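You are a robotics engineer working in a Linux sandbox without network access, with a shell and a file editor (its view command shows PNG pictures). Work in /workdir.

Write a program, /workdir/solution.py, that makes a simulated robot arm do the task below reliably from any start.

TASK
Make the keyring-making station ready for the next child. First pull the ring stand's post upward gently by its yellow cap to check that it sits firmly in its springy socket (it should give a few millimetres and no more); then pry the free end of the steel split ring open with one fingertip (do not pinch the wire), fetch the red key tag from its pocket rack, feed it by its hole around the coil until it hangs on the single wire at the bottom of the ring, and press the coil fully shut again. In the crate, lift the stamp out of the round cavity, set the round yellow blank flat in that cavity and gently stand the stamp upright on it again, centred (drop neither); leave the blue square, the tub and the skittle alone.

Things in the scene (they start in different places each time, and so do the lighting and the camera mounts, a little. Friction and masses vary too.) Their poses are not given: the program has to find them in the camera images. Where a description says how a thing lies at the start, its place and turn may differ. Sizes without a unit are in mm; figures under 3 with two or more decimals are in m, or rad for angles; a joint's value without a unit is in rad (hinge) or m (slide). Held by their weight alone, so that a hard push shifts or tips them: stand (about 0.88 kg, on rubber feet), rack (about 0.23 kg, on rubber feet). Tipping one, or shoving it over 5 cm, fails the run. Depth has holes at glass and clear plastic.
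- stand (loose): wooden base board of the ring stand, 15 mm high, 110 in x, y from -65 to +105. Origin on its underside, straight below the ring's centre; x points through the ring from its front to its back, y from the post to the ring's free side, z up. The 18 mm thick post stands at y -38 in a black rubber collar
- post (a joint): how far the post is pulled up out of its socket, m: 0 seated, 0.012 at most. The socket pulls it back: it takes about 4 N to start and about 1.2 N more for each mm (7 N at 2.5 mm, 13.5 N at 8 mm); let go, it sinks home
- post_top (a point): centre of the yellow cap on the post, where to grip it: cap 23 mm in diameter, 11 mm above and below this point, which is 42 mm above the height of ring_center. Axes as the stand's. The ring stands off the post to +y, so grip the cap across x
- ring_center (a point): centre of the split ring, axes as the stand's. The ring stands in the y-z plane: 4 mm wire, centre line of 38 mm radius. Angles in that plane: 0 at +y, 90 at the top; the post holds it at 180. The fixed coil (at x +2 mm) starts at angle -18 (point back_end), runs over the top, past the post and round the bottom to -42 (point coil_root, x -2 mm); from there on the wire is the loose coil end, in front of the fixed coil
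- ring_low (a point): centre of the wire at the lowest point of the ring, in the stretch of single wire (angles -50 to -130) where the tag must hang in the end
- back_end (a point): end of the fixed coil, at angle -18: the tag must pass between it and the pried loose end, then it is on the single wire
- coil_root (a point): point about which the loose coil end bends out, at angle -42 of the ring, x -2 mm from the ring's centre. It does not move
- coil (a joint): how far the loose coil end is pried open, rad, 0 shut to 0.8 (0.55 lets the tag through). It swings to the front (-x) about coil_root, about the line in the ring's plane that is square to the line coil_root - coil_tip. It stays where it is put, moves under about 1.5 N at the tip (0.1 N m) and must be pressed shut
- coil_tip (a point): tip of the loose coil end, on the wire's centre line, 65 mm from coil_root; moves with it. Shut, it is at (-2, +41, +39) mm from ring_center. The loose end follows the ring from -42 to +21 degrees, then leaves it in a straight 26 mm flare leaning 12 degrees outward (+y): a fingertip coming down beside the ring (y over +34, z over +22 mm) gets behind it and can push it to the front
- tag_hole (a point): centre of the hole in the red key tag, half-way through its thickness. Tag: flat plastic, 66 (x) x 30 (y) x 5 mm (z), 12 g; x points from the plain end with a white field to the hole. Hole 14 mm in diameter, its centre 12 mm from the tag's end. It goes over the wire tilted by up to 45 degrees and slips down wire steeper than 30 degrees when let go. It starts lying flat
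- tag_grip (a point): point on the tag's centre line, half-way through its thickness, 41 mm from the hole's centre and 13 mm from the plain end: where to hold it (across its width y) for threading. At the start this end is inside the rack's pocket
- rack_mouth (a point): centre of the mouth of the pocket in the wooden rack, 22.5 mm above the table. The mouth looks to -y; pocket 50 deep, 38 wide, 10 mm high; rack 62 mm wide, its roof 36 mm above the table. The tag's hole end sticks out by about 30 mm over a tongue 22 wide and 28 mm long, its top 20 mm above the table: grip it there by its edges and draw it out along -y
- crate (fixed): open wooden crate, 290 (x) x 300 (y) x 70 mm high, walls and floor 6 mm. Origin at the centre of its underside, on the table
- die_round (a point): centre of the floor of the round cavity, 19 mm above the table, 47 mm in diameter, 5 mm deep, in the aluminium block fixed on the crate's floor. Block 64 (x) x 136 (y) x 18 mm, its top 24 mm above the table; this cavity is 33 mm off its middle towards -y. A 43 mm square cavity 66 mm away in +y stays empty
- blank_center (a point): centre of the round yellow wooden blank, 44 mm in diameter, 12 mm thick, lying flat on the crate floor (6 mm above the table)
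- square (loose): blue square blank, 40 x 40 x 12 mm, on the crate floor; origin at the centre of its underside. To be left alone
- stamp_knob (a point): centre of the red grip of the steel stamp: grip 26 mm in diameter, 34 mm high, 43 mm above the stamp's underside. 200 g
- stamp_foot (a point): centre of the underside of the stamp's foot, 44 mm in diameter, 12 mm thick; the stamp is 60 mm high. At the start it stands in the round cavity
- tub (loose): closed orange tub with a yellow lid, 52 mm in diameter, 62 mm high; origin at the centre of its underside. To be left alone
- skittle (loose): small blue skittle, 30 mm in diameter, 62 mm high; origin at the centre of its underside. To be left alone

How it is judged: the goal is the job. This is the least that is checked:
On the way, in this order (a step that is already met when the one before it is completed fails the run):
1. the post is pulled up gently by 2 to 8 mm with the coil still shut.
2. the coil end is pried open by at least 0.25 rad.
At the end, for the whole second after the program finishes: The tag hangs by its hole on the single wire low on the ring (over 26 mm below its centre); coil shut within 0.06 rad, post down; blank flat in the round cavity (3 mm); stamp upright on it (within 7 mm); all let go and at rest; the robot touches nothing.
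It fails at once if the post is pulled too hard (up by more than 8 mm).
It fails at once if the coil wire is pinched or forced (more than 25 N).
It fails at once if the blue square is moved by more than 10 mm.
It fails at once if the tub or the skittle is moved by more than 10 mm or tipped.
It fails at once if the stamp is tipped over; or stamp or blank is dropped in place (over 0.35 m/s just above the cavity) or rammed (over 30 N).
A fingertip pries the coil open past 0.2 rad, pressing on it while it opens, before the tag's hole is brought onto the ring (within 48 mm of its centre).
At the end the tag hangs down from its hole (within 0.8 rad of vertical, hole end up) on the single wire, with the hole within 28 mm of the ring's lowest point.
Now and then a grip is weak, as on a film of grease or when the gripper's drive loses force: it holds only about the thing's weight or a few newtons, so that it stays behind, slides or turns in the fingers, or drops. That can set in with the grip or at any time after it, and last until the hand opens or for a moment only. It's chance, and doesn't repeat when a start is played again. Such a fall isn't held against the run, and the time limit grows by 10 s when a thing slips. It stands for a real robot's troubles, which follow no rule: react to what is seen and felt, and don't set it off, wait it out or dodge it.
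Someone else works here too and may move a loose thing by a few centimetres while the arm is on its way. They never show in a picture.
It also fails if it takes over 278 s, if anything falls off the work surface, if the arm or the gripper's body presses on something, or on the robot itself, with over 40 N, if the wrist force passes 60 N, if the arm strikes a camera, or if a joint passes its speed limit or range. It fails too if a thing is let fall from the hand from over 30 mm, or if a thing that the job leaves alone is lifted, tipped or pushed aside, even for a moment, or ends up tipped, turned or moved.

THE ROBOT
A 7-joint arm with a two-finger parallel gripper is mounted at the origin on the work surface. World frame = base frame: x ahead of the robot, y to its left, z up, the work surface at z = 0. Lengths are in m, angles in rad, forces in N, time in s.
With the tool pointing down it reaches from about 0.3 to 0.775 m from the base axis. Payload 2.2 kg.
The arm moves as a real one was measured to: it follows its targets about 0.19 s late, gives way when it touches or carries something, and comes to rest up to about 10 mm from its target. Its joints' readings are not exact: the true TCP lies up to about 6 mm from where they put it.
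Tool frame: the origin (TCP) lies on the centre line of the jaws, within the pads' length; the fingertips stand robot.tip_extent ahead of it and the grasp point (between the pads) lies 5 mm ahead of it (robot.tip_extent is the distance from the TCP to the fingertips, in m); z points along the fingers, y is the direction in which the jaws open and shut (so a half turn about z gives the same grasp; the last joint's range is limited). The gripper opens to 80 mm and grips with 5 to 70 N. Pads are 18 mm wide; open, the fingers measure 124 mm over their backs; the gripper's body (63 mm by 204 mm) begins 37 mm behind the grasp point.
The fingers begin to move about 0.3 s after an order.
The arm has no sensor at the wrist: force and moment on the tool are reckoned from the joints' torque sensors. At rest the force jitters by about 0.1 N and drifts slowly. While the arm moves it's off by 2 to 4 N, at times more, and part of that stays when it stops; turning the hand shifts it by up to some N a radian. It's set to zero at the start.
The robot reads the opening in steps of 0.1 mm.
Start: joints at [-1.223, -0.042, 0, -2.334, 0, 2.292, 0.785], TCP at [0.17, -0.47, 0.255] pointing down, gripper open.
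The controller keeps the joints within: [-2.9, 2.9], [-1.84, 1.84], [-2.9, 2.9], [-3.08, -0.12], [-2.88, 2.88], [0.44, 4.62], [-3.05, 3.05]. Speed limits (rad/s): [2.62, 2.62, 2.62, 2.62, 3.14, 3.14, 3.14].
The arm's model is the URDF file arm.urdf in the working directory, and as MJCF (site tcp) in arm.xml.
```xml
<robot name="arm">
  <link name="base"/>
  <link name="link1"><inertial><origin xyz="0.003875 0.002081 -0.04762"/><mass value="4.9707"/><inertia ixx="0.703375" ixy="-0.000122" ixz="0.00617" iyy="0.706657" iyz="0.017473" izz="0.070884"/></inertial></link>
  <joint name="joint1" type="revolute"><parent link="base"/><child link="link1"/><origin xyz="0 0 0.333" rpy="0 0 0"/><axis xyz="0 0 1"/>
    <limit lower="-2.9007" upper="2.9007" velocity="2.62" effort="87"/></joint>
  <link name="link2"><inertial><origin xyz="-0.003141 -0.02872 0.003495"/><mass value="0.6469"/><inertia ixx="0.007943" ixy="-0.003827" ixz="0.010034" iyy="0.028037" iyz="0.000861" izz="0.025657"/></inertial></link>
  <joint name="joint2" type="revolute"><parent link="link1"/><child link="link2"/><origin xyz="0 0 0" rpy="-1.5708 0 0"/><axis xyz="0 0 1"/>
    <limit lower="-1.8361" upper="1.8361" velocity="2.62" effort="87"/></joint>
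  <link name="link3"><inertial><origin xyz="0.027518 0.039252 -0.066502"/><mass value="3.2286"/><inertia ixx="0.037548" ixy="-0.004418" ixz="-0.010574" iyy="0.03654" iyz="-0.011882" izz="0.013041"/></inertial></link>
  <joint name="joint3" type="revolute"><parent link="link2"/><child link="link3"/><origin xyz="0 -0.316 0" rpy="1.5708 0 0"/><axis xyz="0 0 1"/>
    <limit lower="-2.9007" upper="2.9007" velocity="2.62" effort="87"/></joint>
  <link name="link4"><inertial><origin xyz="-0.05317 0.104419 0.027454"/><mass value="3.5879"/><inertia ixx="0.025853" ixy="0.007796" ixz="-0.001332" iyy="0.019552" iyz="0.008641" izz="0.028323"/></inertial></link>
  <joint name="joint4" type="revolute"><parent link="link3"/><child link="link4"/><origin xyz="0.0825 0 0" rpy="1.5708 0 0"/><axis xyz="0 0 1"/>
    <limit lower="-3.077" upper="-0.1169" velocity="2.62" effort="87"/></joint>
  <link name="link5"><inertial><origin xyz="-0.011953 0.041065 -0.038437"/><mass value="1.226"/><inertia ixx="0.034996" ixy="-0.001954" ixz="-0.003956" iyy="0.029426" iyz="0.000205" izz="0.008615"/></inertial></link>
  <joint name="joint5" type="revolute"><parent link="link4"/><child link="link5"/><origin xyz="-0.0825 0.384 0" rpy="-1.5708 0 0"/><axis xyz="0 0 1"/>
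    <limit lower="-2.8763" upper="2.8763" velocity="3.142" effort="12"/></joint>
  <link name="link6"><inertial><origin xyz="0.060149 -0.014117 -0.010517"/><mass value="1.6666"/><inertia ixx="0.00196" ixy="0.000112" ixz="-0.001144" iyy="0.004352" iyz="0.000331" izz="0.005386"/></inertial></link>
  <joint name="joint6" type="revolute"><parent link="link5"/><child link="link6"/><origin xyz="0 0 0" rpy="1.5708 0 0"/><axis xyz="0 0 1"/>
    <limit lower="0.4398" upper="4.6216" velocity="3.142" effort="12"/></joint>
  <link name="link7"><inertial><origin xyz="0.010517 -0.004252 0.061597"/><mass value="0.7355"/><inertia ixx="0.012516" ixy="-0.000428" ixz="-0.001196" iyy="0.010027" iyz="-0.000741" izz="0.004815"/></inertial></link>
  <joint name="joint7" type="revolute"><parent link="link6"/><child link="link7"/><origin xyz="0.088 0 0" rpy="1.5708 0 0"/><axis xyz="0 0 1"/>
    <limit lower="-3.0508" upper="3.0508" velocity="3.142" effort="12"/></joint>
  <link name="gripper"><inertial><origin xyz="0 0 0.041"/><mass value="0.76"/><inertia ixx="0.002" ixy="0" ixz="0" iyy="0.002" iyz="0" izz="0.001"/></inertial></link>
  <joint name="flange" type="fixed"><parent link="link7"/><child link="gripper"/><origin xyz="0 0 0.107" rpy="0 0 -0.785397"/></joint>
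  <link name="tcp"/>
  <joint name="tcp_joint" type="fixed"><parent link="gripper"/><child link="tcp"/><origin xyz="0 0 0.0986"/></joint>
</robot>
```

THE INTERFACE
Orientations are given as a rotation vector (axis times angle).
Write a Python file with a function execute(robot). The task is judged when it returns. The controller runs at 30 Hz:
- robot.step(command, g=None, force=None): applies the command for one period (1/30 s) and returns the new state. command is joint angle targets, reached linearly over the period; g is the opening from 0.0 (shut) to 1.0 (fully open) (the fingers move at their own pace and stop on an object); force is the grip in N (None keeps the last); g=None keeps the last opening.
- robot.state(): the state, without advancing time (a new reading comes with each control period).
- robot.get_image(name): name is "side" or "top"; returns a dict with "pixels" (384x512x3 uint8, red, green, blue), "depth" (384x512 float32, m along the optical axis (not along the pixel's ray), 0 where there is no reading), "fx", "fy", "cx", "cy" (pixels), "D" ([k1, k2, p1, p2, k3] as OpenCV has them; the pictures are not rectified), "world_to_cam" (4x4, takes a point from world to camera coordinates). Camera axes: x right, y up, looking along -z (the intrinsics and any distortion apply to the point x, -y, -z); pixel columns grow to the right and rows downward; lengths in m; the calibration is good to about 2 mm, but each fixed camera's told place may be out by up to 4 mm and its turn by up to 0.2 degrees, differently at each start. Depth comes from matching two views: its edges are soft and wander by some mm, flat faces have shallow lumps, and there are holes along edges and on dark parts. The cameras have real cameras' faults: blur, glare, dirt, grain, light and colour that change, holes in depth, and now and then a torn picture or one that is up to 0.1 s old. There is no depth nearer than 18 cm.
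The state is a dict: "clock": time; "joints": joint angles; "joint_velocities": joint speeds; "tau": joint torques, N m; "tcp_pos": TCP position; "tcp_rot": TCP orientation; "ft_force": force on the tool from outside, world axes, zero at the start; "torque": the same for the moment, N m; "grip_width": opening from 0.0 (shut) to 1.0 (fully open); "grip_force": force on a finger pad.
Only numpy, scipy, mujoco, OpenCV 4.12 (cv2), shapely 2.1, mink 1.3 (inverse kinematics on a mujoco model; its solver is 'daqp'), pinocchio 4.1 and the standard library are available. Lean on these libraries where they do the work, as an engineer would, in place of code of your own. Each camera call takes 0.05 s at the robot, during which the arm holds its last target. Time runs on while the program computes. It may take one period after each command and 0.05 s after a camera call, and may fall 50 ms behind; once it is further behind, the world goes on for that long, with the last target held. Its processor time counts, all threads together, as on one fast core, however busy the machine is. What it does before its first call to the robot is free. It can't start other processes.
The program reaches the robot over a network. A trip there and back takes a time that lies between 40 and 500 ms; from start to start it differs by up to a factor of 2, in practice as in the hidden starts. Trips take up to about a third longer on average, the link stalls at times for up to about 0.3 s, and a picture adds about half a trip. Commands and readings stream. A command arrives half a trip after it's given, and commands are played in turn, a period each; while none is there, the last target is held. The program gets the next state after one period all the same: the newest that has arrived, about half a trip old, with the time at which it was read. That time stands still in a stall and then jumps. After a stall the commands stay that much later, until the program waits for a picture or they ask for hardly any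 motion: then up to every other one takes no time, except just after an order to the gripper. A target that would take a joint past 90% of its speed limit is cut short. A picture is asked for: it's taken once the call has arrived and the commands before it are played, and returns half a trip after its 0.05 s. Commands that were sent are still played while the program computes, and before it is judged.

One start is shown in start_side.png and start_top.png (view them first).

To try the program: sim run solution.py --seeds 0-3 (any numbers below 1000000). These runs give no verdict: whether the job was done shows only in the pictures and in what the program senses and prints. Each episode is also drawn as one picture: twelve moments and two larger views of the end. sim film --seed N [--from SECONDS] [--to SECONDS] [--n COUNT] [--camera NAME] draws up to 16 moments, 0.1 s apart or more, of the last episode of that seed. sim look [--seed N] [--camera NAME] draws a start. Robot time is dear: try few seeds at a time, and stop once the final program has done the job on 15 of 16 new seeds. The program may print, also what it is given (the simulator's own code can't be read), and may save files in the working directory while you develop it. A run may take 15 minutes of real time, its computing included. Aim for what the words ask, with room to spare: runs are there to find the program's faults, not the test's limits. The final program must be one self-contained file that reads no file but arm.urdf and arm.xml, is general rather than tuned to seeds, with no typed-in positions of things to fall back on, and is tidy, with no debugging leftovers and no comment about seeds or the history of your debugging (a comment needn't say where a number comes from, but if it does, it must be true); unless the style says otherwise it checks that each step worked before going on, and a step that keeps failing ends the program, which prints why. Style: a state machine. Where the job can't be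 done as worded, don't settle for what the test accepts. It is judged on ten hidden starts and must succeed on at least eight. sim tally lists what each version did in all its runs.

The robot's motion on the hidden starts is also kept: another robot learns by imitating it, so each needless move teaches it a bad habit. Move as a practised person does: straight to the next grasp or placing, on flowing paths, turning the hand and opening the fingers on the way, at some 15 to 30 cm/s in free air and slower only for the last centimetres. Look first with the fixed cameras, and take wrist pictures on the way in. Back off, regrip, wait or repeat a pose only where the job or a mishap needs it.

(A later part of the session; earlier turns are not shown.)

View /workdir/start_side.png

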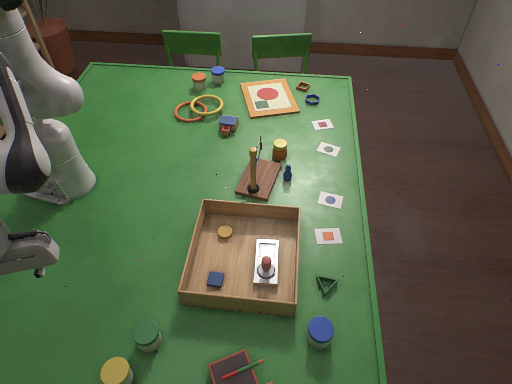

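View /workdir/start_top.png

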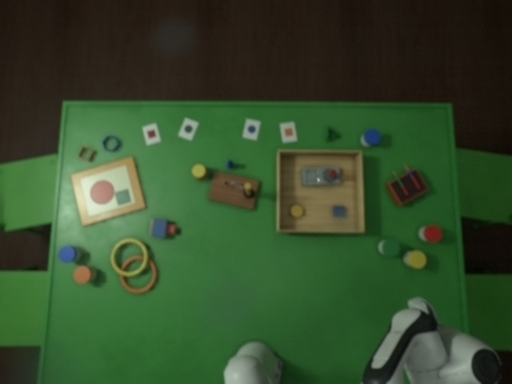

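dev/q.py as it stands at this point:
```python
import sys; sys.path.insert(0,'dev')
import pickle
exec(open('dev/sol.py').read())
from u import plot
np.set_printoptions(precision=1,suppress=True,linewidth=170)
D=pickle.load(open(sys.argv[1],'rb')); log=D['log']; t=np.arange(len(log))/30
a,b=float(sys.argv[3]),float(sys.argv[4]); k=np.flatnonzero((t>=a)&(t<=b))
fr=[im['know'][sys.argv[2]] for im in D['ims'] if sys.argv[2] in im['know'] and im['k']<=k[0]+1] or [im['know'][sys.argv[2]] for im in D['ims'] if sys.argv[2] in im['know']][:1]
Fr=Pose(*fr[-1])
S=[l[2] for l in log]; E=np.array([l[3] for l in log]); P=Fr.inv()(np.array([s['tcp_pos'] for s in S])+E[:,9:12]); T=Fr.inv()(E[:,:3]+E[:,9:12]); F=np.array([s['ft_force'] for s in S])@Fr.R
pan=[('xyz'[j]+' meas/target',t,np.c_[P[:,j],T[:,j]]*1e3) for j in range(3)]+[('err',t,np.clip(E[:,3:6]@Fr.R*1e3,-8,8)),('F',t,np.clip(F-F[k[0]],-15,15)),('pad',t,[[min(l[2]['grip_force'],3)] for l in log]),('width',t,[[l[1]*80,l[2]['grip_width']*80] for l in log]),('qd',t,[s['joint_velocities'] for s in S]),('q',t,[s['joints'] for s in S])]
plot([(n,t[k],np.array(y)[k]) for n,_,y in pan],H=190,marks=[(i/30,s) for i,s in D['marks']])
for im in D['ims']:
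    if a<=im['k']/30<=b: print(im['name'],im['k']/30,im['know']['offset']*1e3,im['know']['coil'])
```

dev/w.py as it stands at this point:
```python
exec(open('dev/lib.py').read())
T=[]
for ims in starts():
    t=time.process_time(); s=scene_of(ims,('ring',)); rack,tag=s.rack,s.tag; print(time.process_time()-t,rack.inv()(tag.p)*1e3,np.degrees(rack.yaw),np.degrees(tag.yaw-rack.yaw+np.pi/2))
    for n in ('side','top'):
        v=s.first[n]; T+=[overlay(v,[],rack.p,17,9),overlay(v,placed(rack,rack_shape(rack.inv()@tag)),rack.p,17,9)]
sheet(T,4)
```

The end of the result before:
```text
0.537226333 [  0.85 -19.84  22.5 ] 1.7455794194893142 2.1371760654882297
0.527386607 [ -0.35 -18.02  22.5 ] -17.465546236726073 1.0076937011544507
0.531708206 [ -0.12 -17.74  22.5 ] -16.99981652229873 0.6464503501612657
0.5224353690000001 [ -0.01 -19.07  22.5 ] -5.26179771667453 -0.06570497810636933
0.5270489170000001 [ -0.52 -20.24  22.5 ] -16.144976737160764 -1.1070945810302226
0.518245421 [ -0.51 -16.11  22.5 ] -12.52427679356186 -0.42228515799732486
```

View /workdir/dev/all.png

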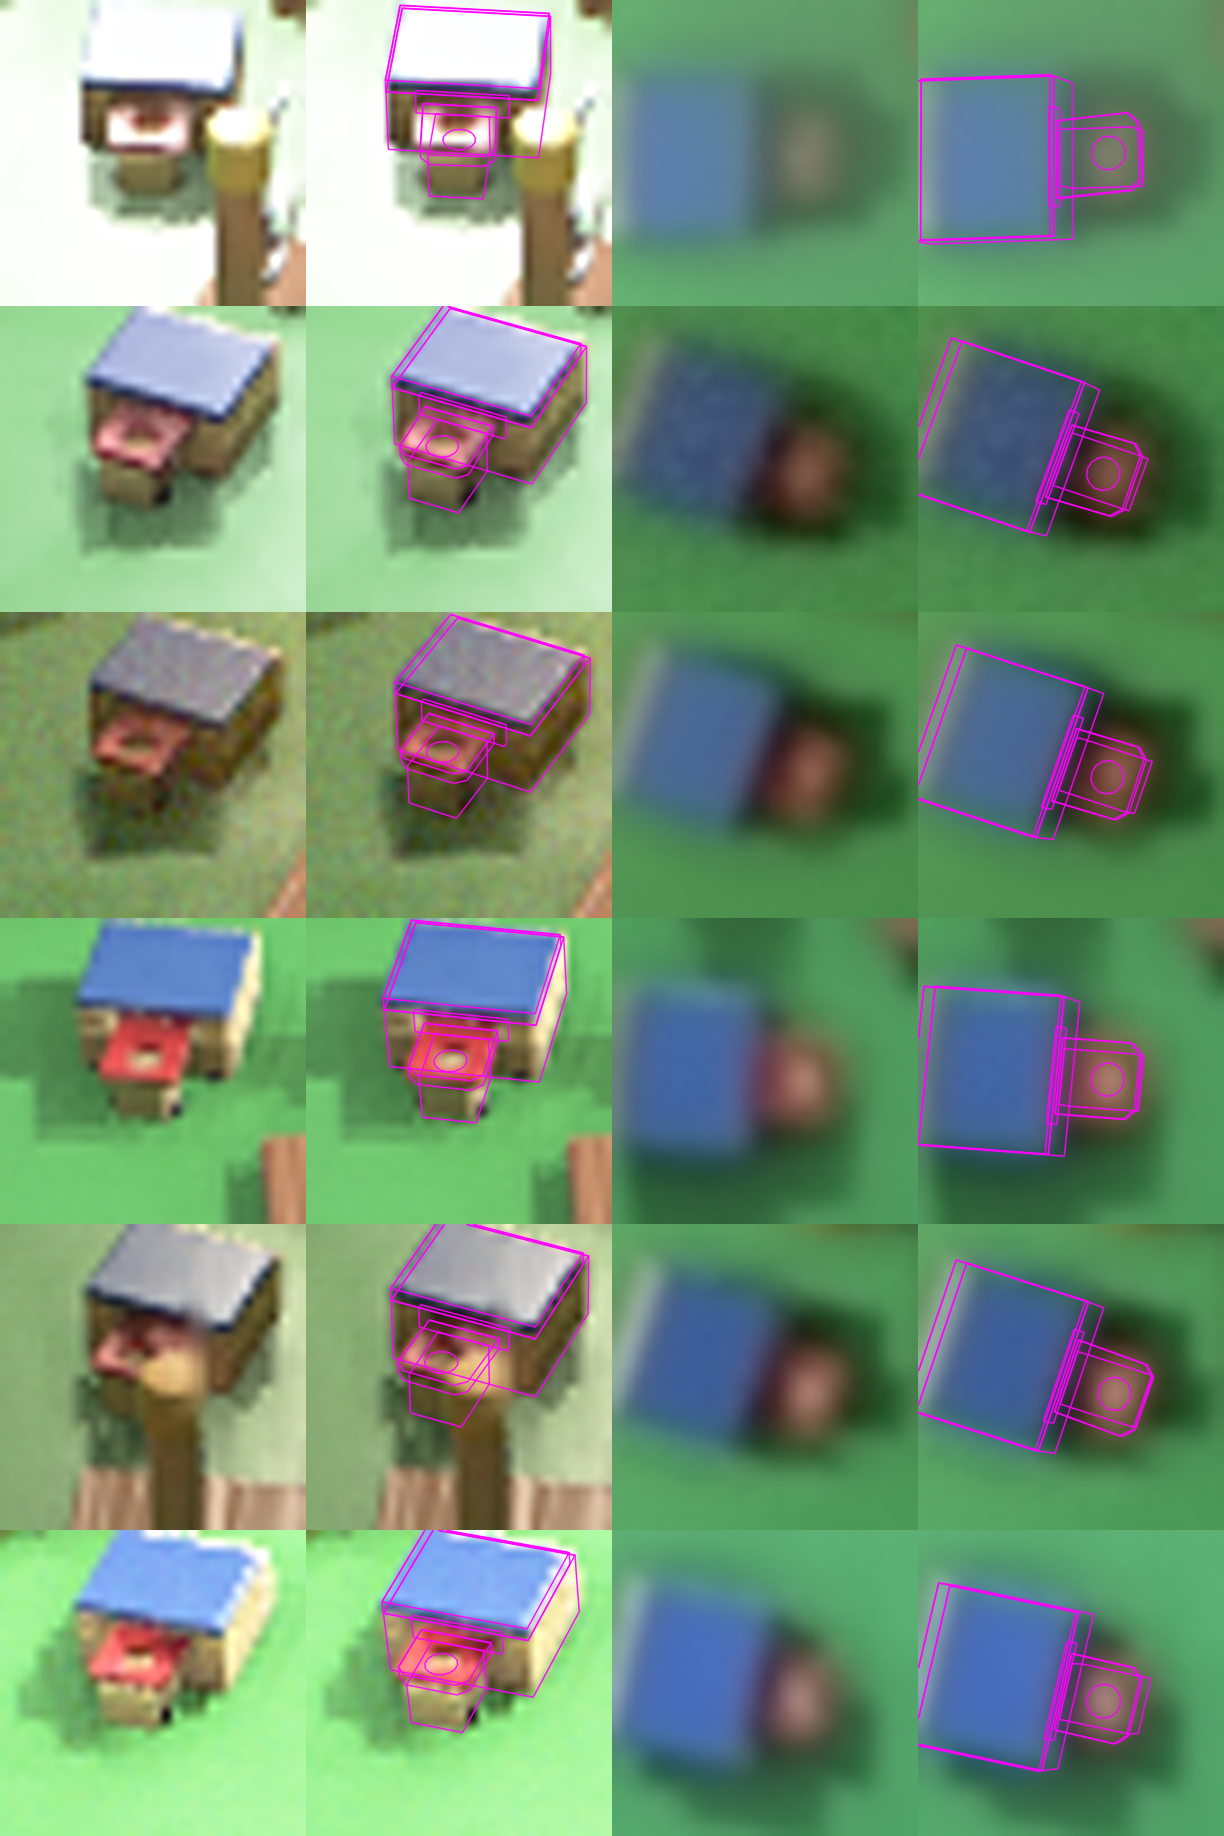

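```bash
cd /workdir; export OMP_NUM_THREADS=1 OPENBLAS_NUM_THREADS=1; cat > dev/w.py <<'E'
exec(open('dev/lib.py').read())
def tag_shape2(pose,eye,ch=2,w=15):
    outline=np.array([(12,w-ch),(12-ch,w),(-54+ch,w),(-54,w-ch)],float); outline=np.vstack([outline,outline*(1,-1)])
    top,bottom=(np.column_stack([outline,np.full(8,z)])*MM for z in (2.5,-2.5))
    rim=cylinder(14,(2.5,)); e=pose.inv()(eye); sh=TAG_THICKNESS*e*(1,1,0)/abs(e[2]); 
    L=min(norm(sh),13.5*MM); u=sh/norm(sh); half=np.arccos(L/.014); a=np.linspace(-half,half,5); v=np.cross(Z,u)
    arc=7*MM*(np.outer(np.cos(a),u)+np.outer(np.sin(a),v))
    lens=np.vstack([arc,L*u-arc])+2.5*MM*Z
    return placed(pose,[('tag side',np.vstack([top,bottom])),('tag',top),('field',box((-48,-18),(-10,10),(2.5,))),('tag side',rim),('hole',lens)])
def rack2(pose,tag,eye,foot=2,roof=50,back=56,y0=0,**k):
    base=block_shape('rack',(-31,31),(0,back),(foot,30))+[('rack front',box((-31,31),(0,),(foot,30))),('mouth',box((-19,19),(0,),(20,30))),('rack side',box((-11,11),(-28,0),(foot,20))),('rack front',box((-11,11),(-28,),(foot,20))),('hole',box((-11,11),(-28,0),(20,)))]
    t=[(c,np.minimum(p,(1,0,1))) for c,p in tag_shape2(tag,pose.inv()(eye),**k) if c!='field']
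    return placed(pose,base+t+block_shape('roof',(-31,31),(y0,roof),(30,36)))
if __name__=='__main__':
  T=[]
  for ims in starts():
    s=scene_of(ims,('ring',)); guess=s.rack; V=[s.first['side'],s.first['top']]; post=placed(s.stand,POST)
    foc=('rack side','rack front','tag','roof','roof side')
    for o in (.013,.017,.021):
        sc=lambda v,view: rack2(nudged(guess,v[:3]),tag_in_rack(*v[3:6]),view.eye)+post
        v,m=fit(V,sc,(0,0,0,0,o,0),(.01,.01,.15,.002,.004,.04),focus=foc,blurs=(1.5,1.5,.7,.7,0,0,0)); print(v*1e3,np.round(m,3))
    sc2=lambda v,view: rack2(nudged(guess,v[:3]),tag_in_rack(*v[3:6]),view.eye,*v[6:10],ch=v[10],w=v[11])+post
    v2,m=fit(V,sc2,np.r_[v,2,50,56,0,2,15],(.01,.01,.15,.002,.004,.04,3,3,3,2,2,1),focus=foc,blurs=(.7,0,0,0,0,0)); print('   free',v2[:6]*1e3,v2[6:],np.round(m,3))
    for w in V: T+=[overlay(w,[],s.rack.p,17,9),overlay(w,sc(v,w),s.rack.p,17,9)]
  sheet(T,4)
E
python dev/w.py
```

View /workdir/dev/all.png

```text
[-0.06  1.26  4.94 -0.28 13.44 13.82] [0.46 0.64]
[ 0.03  1.5   7.87  0.2  20.83 30.79] [0.44 0.65]
[-0.01  1.55  7.93  0.2  22.7  22.36] [0.43 0.65]
   free [-0.03  0.66  2.78  0.29 19.79 40.61] [ 2.4  50.3  54.25  1.5   1.78 15.79] [0.46 0.64]
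[ 0.3   0.18  1.94 -1.21 14.96  3.47] [0.63 0.63]
[ 0.32  0.29  3.1   0.88 19.64 51.53] [0.62 0.65]
[ 0.35  0.31  3.79  0.63 19.74 45.22] [0.62 0.65]
   free [ 0.29  0.87 -0.11  1.07 20.33 46.09] [ 0.94 49.55 55.24 -0.13  3.56 16.37] [0.64 0.64]
[ 0.67 -0.15 10.76 -0.24 19.12 19.18] [0.39 0.76]
[ 0.49 -0.09  7.98  0.5  19.4  32.63] [0.4  0.76]
[ 0.48 -0.08  7.92  0.49 19.47 31.33] [0.4  0.76]
   free [ 0.32 -0.05  6.53  0.11 19.31 19.02] [ 1.53 50.04 56.68 -0.02  2.15 16.6 ] [0.4  0.76]
[ 0.01 -0.01 -0.86  0.08 19.05 10.82] [0.76 0.8 ]
[ 0.01 -0.02 -0.99  0.14 19.14 10.9 ] [0.76 0.81]
[ 0.01  0.02 -1.16  0.23 19.5   9.6 ] [0.76 0.8 ]
   free [-0.05 -0.22 -1.46  0.19 19.41  2.96] [ 1.88 50.37 57.11 -0.26  1.03 16.11] [0.77 0.81]
[  0.37  -0.01   6.01  -0.82  18.86 -45.59] [0.58 0.78]
[  0.37   0.01   5.95  -0.77  19.06 -43.61] [0.58 0.78]
[  0.39   0.08   6.67  -0.75  19.26 -45.16] [0.58 0.78]
   free [  0.37   0.78   1.08   0.45  20.07 -51.51] [ 0.8  48.95 54.15  0.05  3.36 17.25] [0.59 0.78]
[ 0.25 -0.11  4.15 -0.93 14.42 -6.55] [0.61 0.76]
[ 0.29  0.07  5.03  0.05 16.76 24.83] [0.61 0.76]
[ 0.3   0.16  4.62  0.14 17.   27.38] [0.61 0.76]
   free [ 0.22  0.93  1.69  0.24 17.66  4.37] [ 1.13 48.35 57.64 -2.62  2.35 16.39] [0.65 0.77]
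```

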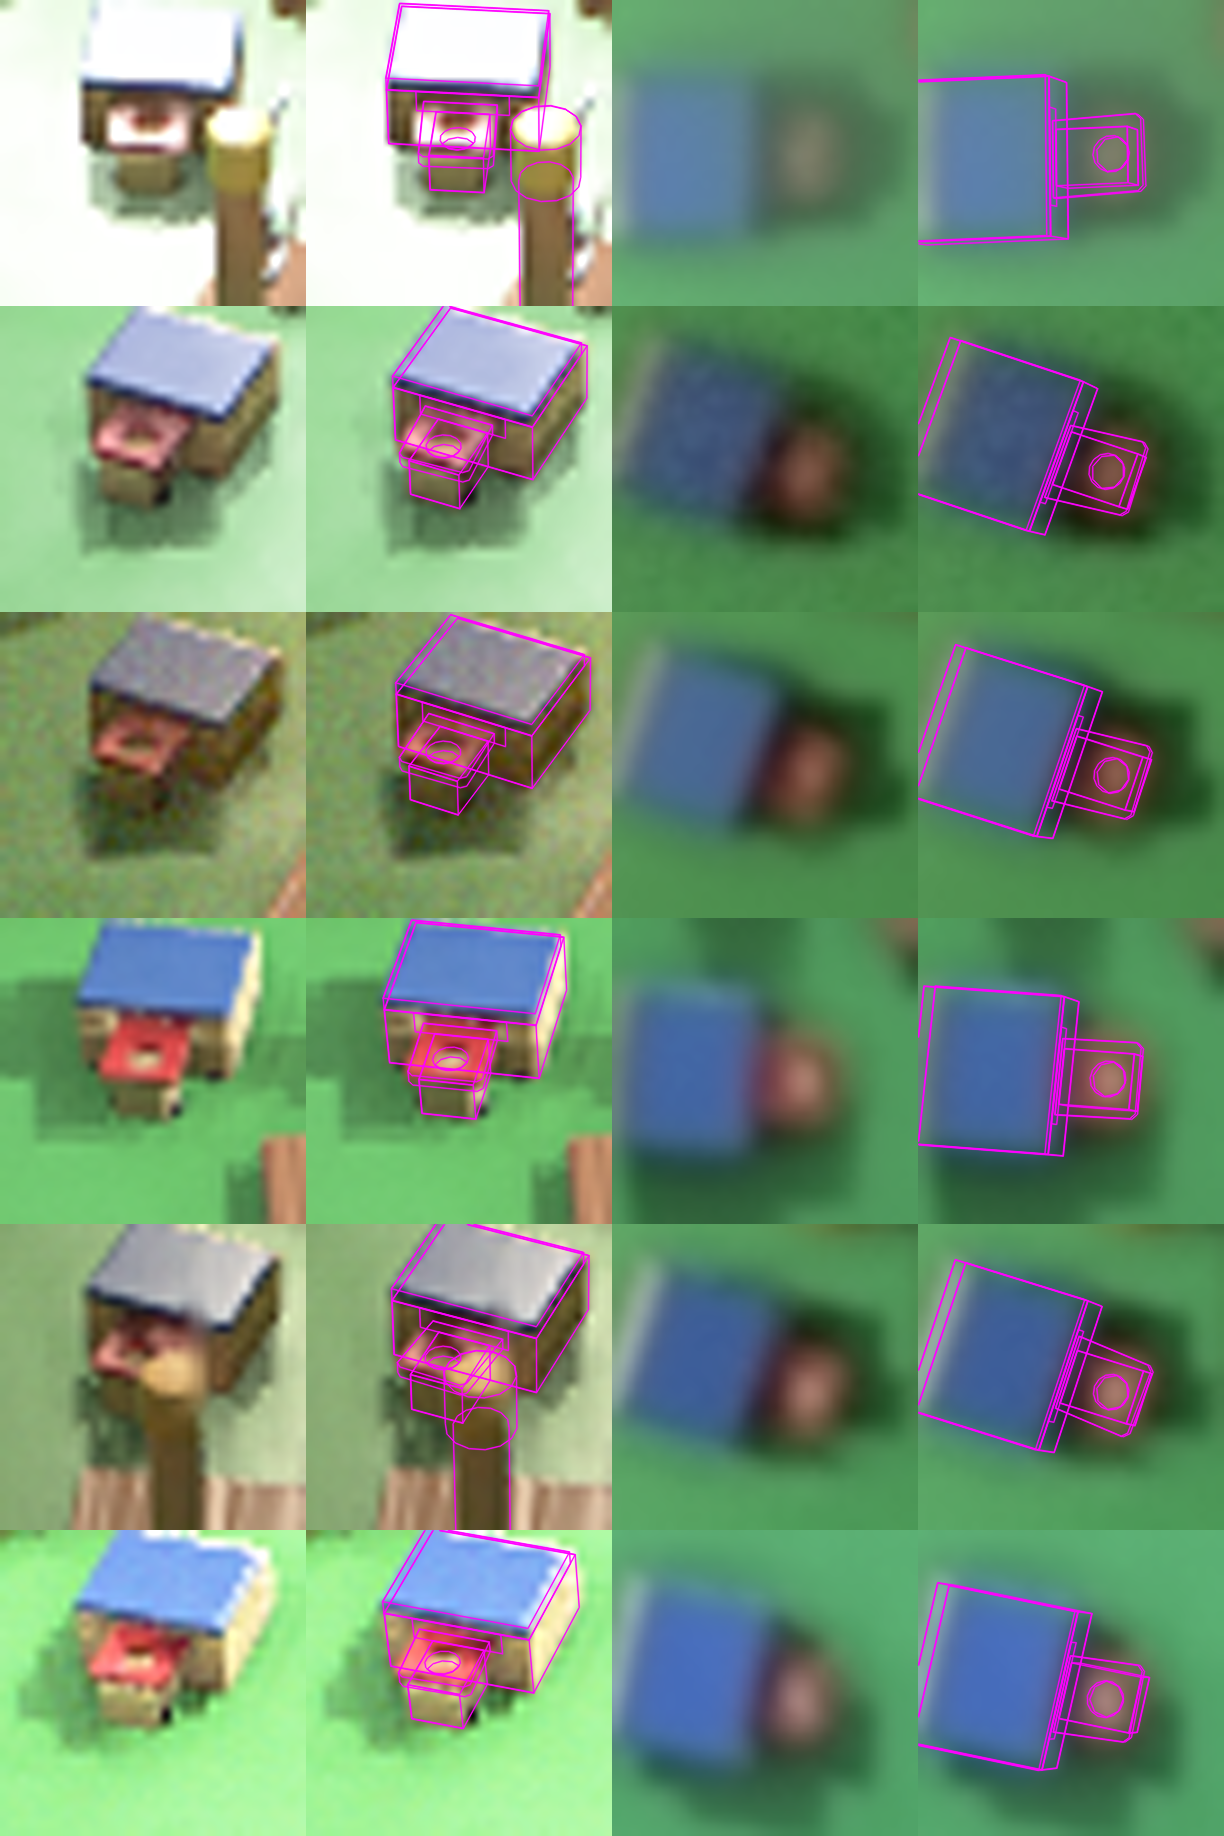

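```bash
cd /workdir; export OMP_NUM_THREADS=1 OPENBLAS_NUM_THREADS=1; python dev/q.py data/run_0_9817.pkl die 54 72; cat dev/ik.py; cat dev/tf.py; cat dev/fake.py
```

View /workdir/dev/all.png

```text
side 56.766666666666666 [ 1.4  5.  -2.7] 0.19476087966481503
top 56.766666666666666 [ 1.4  5.  -2.7] 0.19476087966481503
side 69.16666666666667 [ 1.4  5.  -2.7] 0.19476087966481503
import sys; sys.path.insert(0,'dev')
from sol import *
from u import fk,jac
np.set_printoptions(precision=2,suppress=True,linewidth=200)
def ik(P,q,post,W,n=60,step=.3):
    q=q.copy()
    for i in range(n):
        p,R=fk(q); e=np.r_[P.p-p,.3*turn_between(R,P.R)]; J=jac(q); J[3:]*=.3
        d=np.linalg.solve(J.T@J+np.diag(W**2)+1e-6*np.eye(7),J.T@e+W**2*(post-q)); q+=d/max(1,np.abs(d).max()/step)
    return q
grip=Pose(mm(-35,0,10.6),tool_pose((0,0,0),np.pi).R)
for x,y,a in((.53,.11,0),(.53,.17,-.3),(.53,.08,.3),(.58,.14,-.25),(.59,.14,.18),(.64,.08,-.25),(.64,.08,.3),(.64,.18,-.3)):
  S=planar(x,y,a,RING_HEIGHT); P=lambda d:S@feed_pose(d,.78)@grip.inv()
  for w5 in(1,3):
    q0=np.array([np.arctan2(y,x),0,0,-2.6,0,3.3,wrist_angle(P(-18))]); W=np.array([.3,.3,1,.3,w5,.3,.3])*2e-3
    q=ik(P(-18),q0,q0,W); Q=[q]
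    for d in np.arange(-17,81,1.): Q.append(ik(P(d),Q[-1],Q[-1],np.ones(7)*2e-3,3))
    Q=np.array(Q); print((x,y,a),w5,Q[0],Q[-1],'rad/mm',np.abs(np.diff(Q,axis=0)).max().round(3),'min q4',Q[:,3].min().round(2),'smin',min(np.linalg.svd(jac(q)*np.r_[1,1,1,.3,.3,.3][:,None])[1][-1] for q in Q).round(3))
"""Runs the job on the private stand-in, with vision replaced by truth plus errors."""
import os; os.environ['OMP_NUM_THREADS']='1'; os.environ['OPENBLAS_NUM_THREADS']='1'
import sys,time,pickle,io,contextlib; sys.path.insert(0,'/workdir/dev')
os.system('/workdir/dev/build.sh')
import sol; from sol import *
from fake import Fake
np.set_printoptions(precision=2,suppress=True,linewidth=170)
LAY=[dict(stand=(.5737,.143,-.245),rack=(.5047,.3168,.035),crate=(.527,-.2015,-.066),die=(.5918,-.2353,-.089),blank=(.4498,-.270),square=(.469,-.135),tub=(.655,.31)),
dict(stand=(.6288,.086,-.21),rack=(.508,.3077,-.3),crate=(.582,-.217,.03),die=(.6486,-.236,-.05),blank=(.517,-.286),square=(.513,-.145),tub=(.70,.25)),
dict(stand=(.581,.163,-.21),rack=(.4715,.2885,-.3),crate=(.535,-.183,-.024),die=(.6036,-.189,0),blank=(.4725,-.1115),square=(.47,-.24),tub=(.64,.32)),
dict(stand=(.594,.14,.175),rack=(.474,.286,-.09),crate=(.5027,-.166,-.01),die=(.5568,-.2046,-.07),blank=(.4425,-.2357),square=(.445,-.09),tub=(.61,.30)),
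dict(stand=(.5328,.116,.012),rack=(.4975,.2933,-.277),crate=(.597,-.244,.09),die=(.6558,-.262,.04),blank=(.533,-.183),square=(.527,-.305),tub=(.575,.265)),
dict(stand=(.6105,.1257,-.123),rack=(.4204,.282,-.22),crate=(.494,-.151,.069),die=(.552,-.177,-.04),blank=(.4275,-.0755),square=(.435,-.22),tub=(.65,.275))]
def body(r,n): b=r.d.body(n); return Pose(b.xpos,b.xmat.reshape(3,3).copy())
class Truth(Scene):
    def err(s,sig,z=0): return s.robot.rng.normal(0,s.noise*sig,3)*[1,1,z]*MM
    def look(s,area,*c):
        for n in c: s.robot.get_image(n)
        return [None]*len(c)
    def flat(s,n,z=None,e=.7):
        b=body(s.robot,n); return planar(*b.p[:2],b.yaw,b.p[2] if z is None else z).moved(s.err(e))
    def survey(s,*areas):
        r=s.robot; s.look(None,'a','b'); s.arm.lag=round(r.trip*30)+3
        s.stand=s.flat('stand',RING_HEIGHT); s.rack=s.flat('rack',0); s.tag=s.flat('tag',e=1); s.crate=s.flat('crate'); s.die=s.flat('die'); s.stamp=s.flat('stamp'); s.blank=s.flat('blank'); s.square=s.flat('square',0)
        if s.stamp_in_cavity: s.stamp=s.die.moved(CAVITY_FLOOR*Z)
    def obstacles(s):
        stand = np.vstack([FIXED_COIL, coil_swing(s.coil)(LOOSE_END), cylinder(23, range(-100, 54, 17), (0, -38), 6)])
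        return np.vstack([s.stand(stand),body(s.robot,'tub')(np.vstack([cylinder(52,(62,)),cylinder(25,(62,))])),s.crate(box(range(-145,146,10),(-150,150),(70,))),s.crate(box((-145,145),range(-150,151,10),(70,))),s.rack(box((-31,0,31),(0,25,56),(36,)))])
    def sight_hand(s,side): s.arm.offset=s.err(.8,.5)
    def has_moved(s,*a): return False
    def sight_coil(s,*a,**k): return s.robot.d.joint('coil').qpos[0]+s.err(15)[0],1
    def sight_held_tag(s,v,g): return body(s.robot,'tag').moved(s.err(1,1)),[1,1]
exec(open('/workdir/dev/tf_extra.py').read())
def one(a):
    seed,noise=a; rng=np.random.default_rng(seed); P=dict(LAY[seed%6],mass=.88*rng.uniform(.85,1.15),mu_wire=rng.uniform(.2,.5),out=rng.uniform(.027,.033))
    r=Fake(P,seed,rng.uniform(.17,.34)); sol.Scene=Truth; Truth.noise=noise; sol.HEIGHT_ERROR=0
    job=Job(r,mujoco.MjModel.from_xml_path('/workdir/arm.xml')); st=dict(post=0,coil=0,tilt=0,q7=0,qv=0,q4=0,q3=0,q5=0,q6=0); L=[]
    def hook(r):
        d=r.d; tl=np.degrees(np.arccos(min(1,d.body('stand').xmat[8])))
        for k,v in dict(post=d.joint('post').qpos[0]*1e3,coil=d.joint('coil').qpos[0],tilt=tl,q7=abs(d.qpos[6]),q3=abs(d.qpos[2]),q5=abs(d.qpos[4]),q6=d.qpos[5],q4=-d.qpos[3],qv=np.abs(d.qvel[:7]).max()).items(): st[k]=round(max(st[k],float(v)),2)
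        L.append((d.time,tl,d.joint('coil').qpos[0],body(r,'ring').inv()(body(r,'tag').p)*1e3,r.F.copy(),{k:round(v,1) for k,v in r.pk.items() if 'world' not in k and 'crate' not in k and 'die' not in k and v>.3}))
        mishap(r,job,seed)
    r.hook=hook; o=io.StringIO()
    with contextlib.redirect_stdout(o):
        try: job.run()
        except Exception:
            import traceback; print(traceback.format_exc())
    for i in range(30): r.period()
    ring=body(r,'ring'); t=ring.inv()@body(r,'tag'); die=body(r,'die'); b=body(r,'blank'); sp=body(r,'stamp')
    ok=dict(tag=t.p[2]<-.026 and norm(t.p-[0,0,-.038])<.028 and t.R[2,0]>.7,coil=r.d.joint('coil').qpos[0]<.06,post=2<st['post']<8,blank=abs(b.p[2]-.019)<.001 and b.R[2,2]>.999,stamp=norm(sp.p-b.p-.012*Z)<.007)
    pk={k:round(v,1) for k,v in r.peak.items() if ('gripper' in k or 'tag' in k and('coil' in k or 'ring' in k) or k in('coil-fL','coil-fR','fL-ring','fR-ring','blank-die','blank-stamp') or 'f' in k and ('rack' in k or 'square' in k or 'tub' in k or 'stand' in k))}
    pickle.dump(L,open(f'/tmp/f{seed}.pkl','wb'))
    return f"== {seed} {'OK' if all(ok.values()) else 'FAIL '+str([k for k in ok if not ok[k]])} t={r.d.time:.0f} {st} tag {t.p*1e3} coil {r.d.joint('coil').qpos[0]:.3f} moved {(body(r,'stand').p[:2]-P['stand'][:2])*1e3}\n   { {k:float(v) for k,v in pk.items()} }\n"+(o.getvalue() if V or not all(ok.values()) else '')
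if __name__=='__main__':
    from multiprocessing import Pool
    V=len(sys.argv)>4
    for x in Pool(4).imap(one,[(s,float(sys.argv[3])) for s in range(int(sys.argv[1]),int(sys.argv[2]))]): print(x,end='')
"""Private stand-in for the robot, built from the task text and the fitted arm."""
import numpy as np, mujoco, collections, re
from scipy.spatial.transform import Rotation
def f(a): return ' '.join(f'{x:.5f}' for x in np.ravel(a))
def scene(P):
    mm=1e-3; s=''
    R=38
    def pt(a,x): return np.array([x,R*np.cos(np.radians(a)),R*np.sin(np.radians(a))])*mm
    fx=[pt(a,x) for a,x in zip(np.linspace(-18,318,29),np.linspace(2,-2,29))]
    root=pt(-42,-2); tip=np.array([-2,41,39])*mm; ls=[pt(a,-2)-root for a in np.linspace(-42,21,6)]+[tip-root]
    ax=np.cross([1,0,0],tip-root); ax/=np.linalg.norm(ax)
    cap=lambda L,n:''.join(f'<geom name="{n}{i}" type="capsule" size=".002" fromto="{f(a)} {f(b)}" mass=".001" friction="{P["mu_wire"]}" contype="2" conaffinity="1"/>' for i,(a,b) in enumerate(zip(L[:-1],L[1:])))
    x,y,a=P['stand']
    s+=f'''<body name="stand" pos="{x} {y} 0" euler="0 0 {a}"><freejoint/><geom name="board" type="box" size=".055 .085 .0075" pos="0 .02 .0075" mass="{P['mass']-.08}" friction="1"/>
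    <body name="ring" pos="0 0 .135" gravcomp="1"><joint name="post" type="slide" axis="0 0 1" range="0 .012" stiffness="1200" springref="-.00333" damping="15" solreflimit=".004 1"/>
    <geom name="postg" type="cylinder" size=".009 .07" pos="0 -.038 -.04" mass=".04" contype="2" conaffinity="1"/><geom name="cap" type="cylinder" size=".0115 .011" pos="0 -.038 .042" mass=".005" contype="2" conaffinity="1"/>{cap(fx,'fix')}
    <body name="coil" pos="{f(root)}"><joint name="coil" axis="{f(ax)}" range="0 .8" frictionloss=".1" damping=".005" armature="2e-4" solreflimit=".004 1" solimpfriction=".99 .999 .001"/>{cap(ls,'loose')}</body></body></body>'''
    x,y,a=P['rack']
    bx=lambda xs,ys,zs,e='':f'<geom type="box" size="{f(np.diff([xs,ys,zs])*mm/2)}" pos="{f(np.mean([xs,ys,zs],1)*mm)}" {e}/>'
    s+=f'<body name="rack" pos="{x} {y} 0" euler="0 0 {a}"><freejoint/>'+bx((-31,31),(0,56),(0,20),'mass=".17" friction=".5"')+bx((-11,11),(-28,0),(0,20),'mass=".02" friction=".5"')+''.join(bx(*k,'mass=".01" friction=".4"') for k in[((-31,-19),(0,56),(20,30)),((19,31),(0,56),(20,30)),((-19,19),(50,56),(20,30)),((-31,31),(0,56),(30,36))])+'</body>'
    h=np.array([x,y])+np.array([np.sin(a),-np.cos(a)])*(P['out']-.012)
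    e='friction=".3" mass=".0005"'
    g=bx((-54,-7),(-15,15),(-2.5,2.5),'friction=".3" mass=".009"')+bx((7,12),(-15,15),(-2.5,2.5),e)+bx((-7,7),(7,15),(-2.5,2.5),e)+bx((-7,7),(-15,-7),(-2.5,2.5),e)
    for k in range(4):
        t=np.pi/4+k*np.pi/2; g+=f'<geom type="box" size=".0015 .003 .0025" pos="{.0085*np.cos(t)} {.0085*np.sin(t)} 0" euler="0 0 {t}" {e.replace(".0005",".0001")}/>'
    s+=f'<body name="tag" pos="{f(h)} .0226" euler="0 0 {a-np.pi/2}"><freejoint/>{g}</body>'
    x,y,a=P['crate']
    s+=f'<body name="crate" pos="{x} {y} 0" euler="0 0 {a}">'+''.join(bx(*k,'friction=".5"') for k in[((-145,145),(-150,150),(0,6)),((-145,-139),(-150,150),(6,70)),((139,145),(-150,150),(6,70)),((-145,145),(-150,-144),(6,70)),((-145,145),(144,150),(6,70))])+'</body>'
    x,y,a=P['die']
    g=bx((-32,32),(-35,101),(6,19),'friction=".4"')+bx((-32,32),(24,44),(19,24),'friction=".4"')
    for k in range(20):
        t=k*np.pi/10; g+=f'<geom type="box" size=".004 .005 .0025" pos="{.0275*np.cos(t)} {.0275*np.sin(t)} .0215" euler="0 0 {t}" friction=".4"/>'
    s+=f'<body name="die" pos="{x} {y} 0" euler="0 0 {a}">{g}</body>'
    s+=f'<body name="stamp" pos="{x} {y} .019"><freejoint/><geom type="cylinder" size=".022 .006" pos="0 0 .006" mass=".14" friction=".4"/><geom type="cylinder" size=".007 .007" pos="0 0 .019" mass=".02"/><geom type="cylinder" size=".013 .017" pos="0 0 .043" mass=".04"/></body>'
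    s+=f'<body name="blank" pos="{f(P["blank"])} .006"><freejoint/><geom type="cylinder" size=".022 .006" pos="0 0 .006" mass=".012" friction=".4"/></body>'
    s+=f'<body name="square" pos="{f(P["square"])} .006" euler="0 0 .4"><freejoint/><geom type="box" size=".02 .02 .006" pos="0 0 .006" mass=".012"/></body>'
    s+=f'<body name="tub" pos="{f(P["tub"])} 0"><freejoint/><geom type="cylinder" size=".026 .031" pos="0 0 .031" mass=".1"/></body>'
    return s
def build(P):
    x=open('/workdir/arm.xml').read()
    hull=np.array([(a*18,b*100,z) for a in(-1,1) for b in(-1,1) for z in(66,-4)]+[(31.5*np.cos(t),31.5*np.sin(t),0) for t in np.arange(8)*np.pi/4])*1e-3
    fing=np.array([(a*9,y,z) for a in(-1,1) for y,z in((1,95),(1,112),(9,112),(13,95))]+[(a*10.5,y,62) for a in(-1,1) for y in(6,22)])*1e-3
    h='<geom name="hand" type="mesh" mesh="hand" mass="0" contype="4" conaffinity="3"/><geom name="wrist" type="cylinder" size=".044 .06" pos="0 0 -.06" mass="0" contype="4" conaffinity="3"/>'
    for n,e in(('L',0),('R',np.pi)):
        h+=f'<body name="f{n}" euler="0 0 {e}" gravcomp="1"><joint name="f{n}" type="slide" axis="0 1 0" range="0 .04" damping="30" armature=".1"/><geom name="fin{n}" type="mesh" mesh="fing" mass=".015" contype="4" conaffinity="3"/><geom name="pad{n}" type="box" size=".0088 .002 .0088" pos="0 .002 .1034" mass=".001" friction="1 .005" condim="4" contype="4" conaffinity="3"/></body>'
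    x=x.replace('<site name="tcp" pos="0 0 0.0986"/>','<site name="tcp" pos="0 0 0.0986"/>'+h)
    x=x.replace('<worldbody>',f'<option timestep="{1/960}" integrator="implicitfast" cone="elliptic" impratio="10" noslip_iterations="2"><flag multiccd="enable"/></option><default><geom solref=".004 1" solimp=".95 .99 .001"/></default><asset><mesh name="hand" vertex="{f(hull)}"/><mesh name="fing" vertex="{f(fing)}"/></asset><worldbody><geom name="table" type="plane" size="2 2 .1" friction=".6"/>')
    x=x.replace('</worldbody>',(scene(P) if P.get('stand') is not None else '')+'</worldbody><equality><joint joint1="fL" joint2="fR" solref=".003 1" solimp=".99 .999 .001"/></equality>')
    return mujoco.MjModel.from_xml_string(x)
class Fake:
    tip_extent=.0136
    def __init__(s,P,seed=0,trip=.24,mis=.04):
        s.P=P; s.rng=r=np.random.default_rng(seed); s.m=m=build(P); s.d=d=mujoco.MjData(m); s.trip=trip
        x=np.load('/workdir/dev/armfit.npy')
        s.Kq=x[:7];s.Kx=np.repeat(x[7:9],3);s.Dx=np.repeat(x[16:18],3);s.b=x[25:32]+r.normal(0,mis,7)*x[18:25]
        m.dof_frictionloss[:7]=(x[18:25]+x[40]*np.array([0,30,1,20,1,2,0]))*(1+r.normal(0,mis,7)); m.dof_damping[:7]=x[9:16]; m.dof_solref[:7]=[.01,1]; m.dof_solimp[:7]=[.99,.999,.001,.5,2]
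        d.qpos[:7]=[-1.223,-.042,0,-2.334,0,2.292,.785]; d.qpos[7:9]=.04; mujoco.mj_forward(m,d)
        s.cmd=d.qpos[:7].copy(); s.queue=collections.deque(); s.hist=collections.deque(); s.gq=collections.deque(); s.g=1.; s.gf=20; s.gp=.04; s.J=np.zeros((6,m.nv)); s.fe=np.zeros(3); s.log=[]; s.stall=0; s.weak=1; s.hook=None
        s.hb=[m.body(n).id for n in('gripper','fL','fR')]; s.peak={}; s.read()
    def read(s):
        d=s.d; m=s.m; F=np.zeros(3); w=np.zeros(6); gf=0; pk=collections.Counter()
        for i in range(d.ncon):
            c=d.contact[i]; b=m.geom_bodyid[[c.geom1,c.geom2]]; mujoco.mj_contactForce(m,d,i,w); v=c.frame.reshape(3,3).T@w[:3]
            F+=v*(int(b[1] in s.hb)-int(b[0] in s.hb)); gf+=w[0]/2*(b[0] in s.hb[1:] or b[1] in s.hb[1:])
            pk['-'.join(sorted(m.body(k).name for k in b))]+=w[0]
        for k,v in pk.items(): s.peak[k]=max(s.peak.get(k,0),v)
        s.pk=pk; mv=min(1,np.abs(d.qvel[:7]).max()/.02); s.fe+=mv*(-s.fe*.04+s.rng.normal(0,.3,3)); s.F=F
        s.hist.append(dict(clock=d.time,joints=d.qpos[:7]+s.rng.normal(0,3e-5,7),joint_velocities=d.qvel[:7].copy(),tcp_pos=d.site_xpos[0].copy(),tcp_rot=Rotation.from_matrix(d.site_xmat[0].reshape(3,3)).as_rotvec(),ft_force=F+s.fe+s.rng.normal(0,.1,3),torque=np.zeros(3),grip_width=round(d.qpos[7:9].sum(),4)/.08,grip_force=gf))
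    def period(s):
        m,d=s.m,s.d; new=s.cmd
        if s.stall>0: s.stall-=1
        else:
            if s.rng.random()<.003: s.stall=s.rng.integers(3,9)
            for _ in range(2):
                if s.queue and s.queue[0][0]<=d.time+1e-6:
                    t,new,g,gf=s.queue.popleft(); s.gq.append((d.time+.3,g,gf))
                    if np.abs(new-s.cmd).max()>5e-4: break
        while s.gq and s.gq[0][0]<=d.time: _,s.g,s.gf=s.gq.popleft()
        for i in range(32):
            c=s.cmd+(new-s.cmd)*(i+1)/32; mujoco.mj_step1(m,d)
            if i%4==0: mujoco.mj_jacBody(m,d,s.J[:3],s.J[3:],8); J=s.J[:,:7]
            e=c-d.qpos[:7]
            d.qfrc_applied[:7]=s.Kq*e+J.T@(s.Kx*(J@e)-s.Dx*(J@d.qvel[:7]))+d.qfrc_bias[:7]+s.b
            s.gp+=np.clip(s.g*.04-s.gp,-.045/960,.045/960); q=d.qpos[7:9].mean(); lim=s.gf*s.weak; s.gp=np.clip(s.gp,q-s.gf/2e4,q+s.gf/2e4)
            d.qfrc_applied[7:9]=np.clip(2e4*(s.gp-q),-lim,s.gf); mujoco.mj_step2(m,d)
        s.cmd=new; s.read()
        if s.hook: s.hook(s)
    def state(s):
        while len(s.hist)>1 and s.hist[1]['clock']<=s.d.time-s.trip/2 and s.stall==0: s.hist.popleft()
        return s.hist[0]
    def step(s,c,g=None,force=None):
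        s.queue.append((s.d.time+s.trip/2+.04,np.array(c),g,force)); s.period(); return s.state()
    def get_image(s,name):
        t=s.d.time
        while s.queue or s.d.time<t+.05+1.5*s.trip: s.period()
        return None
```

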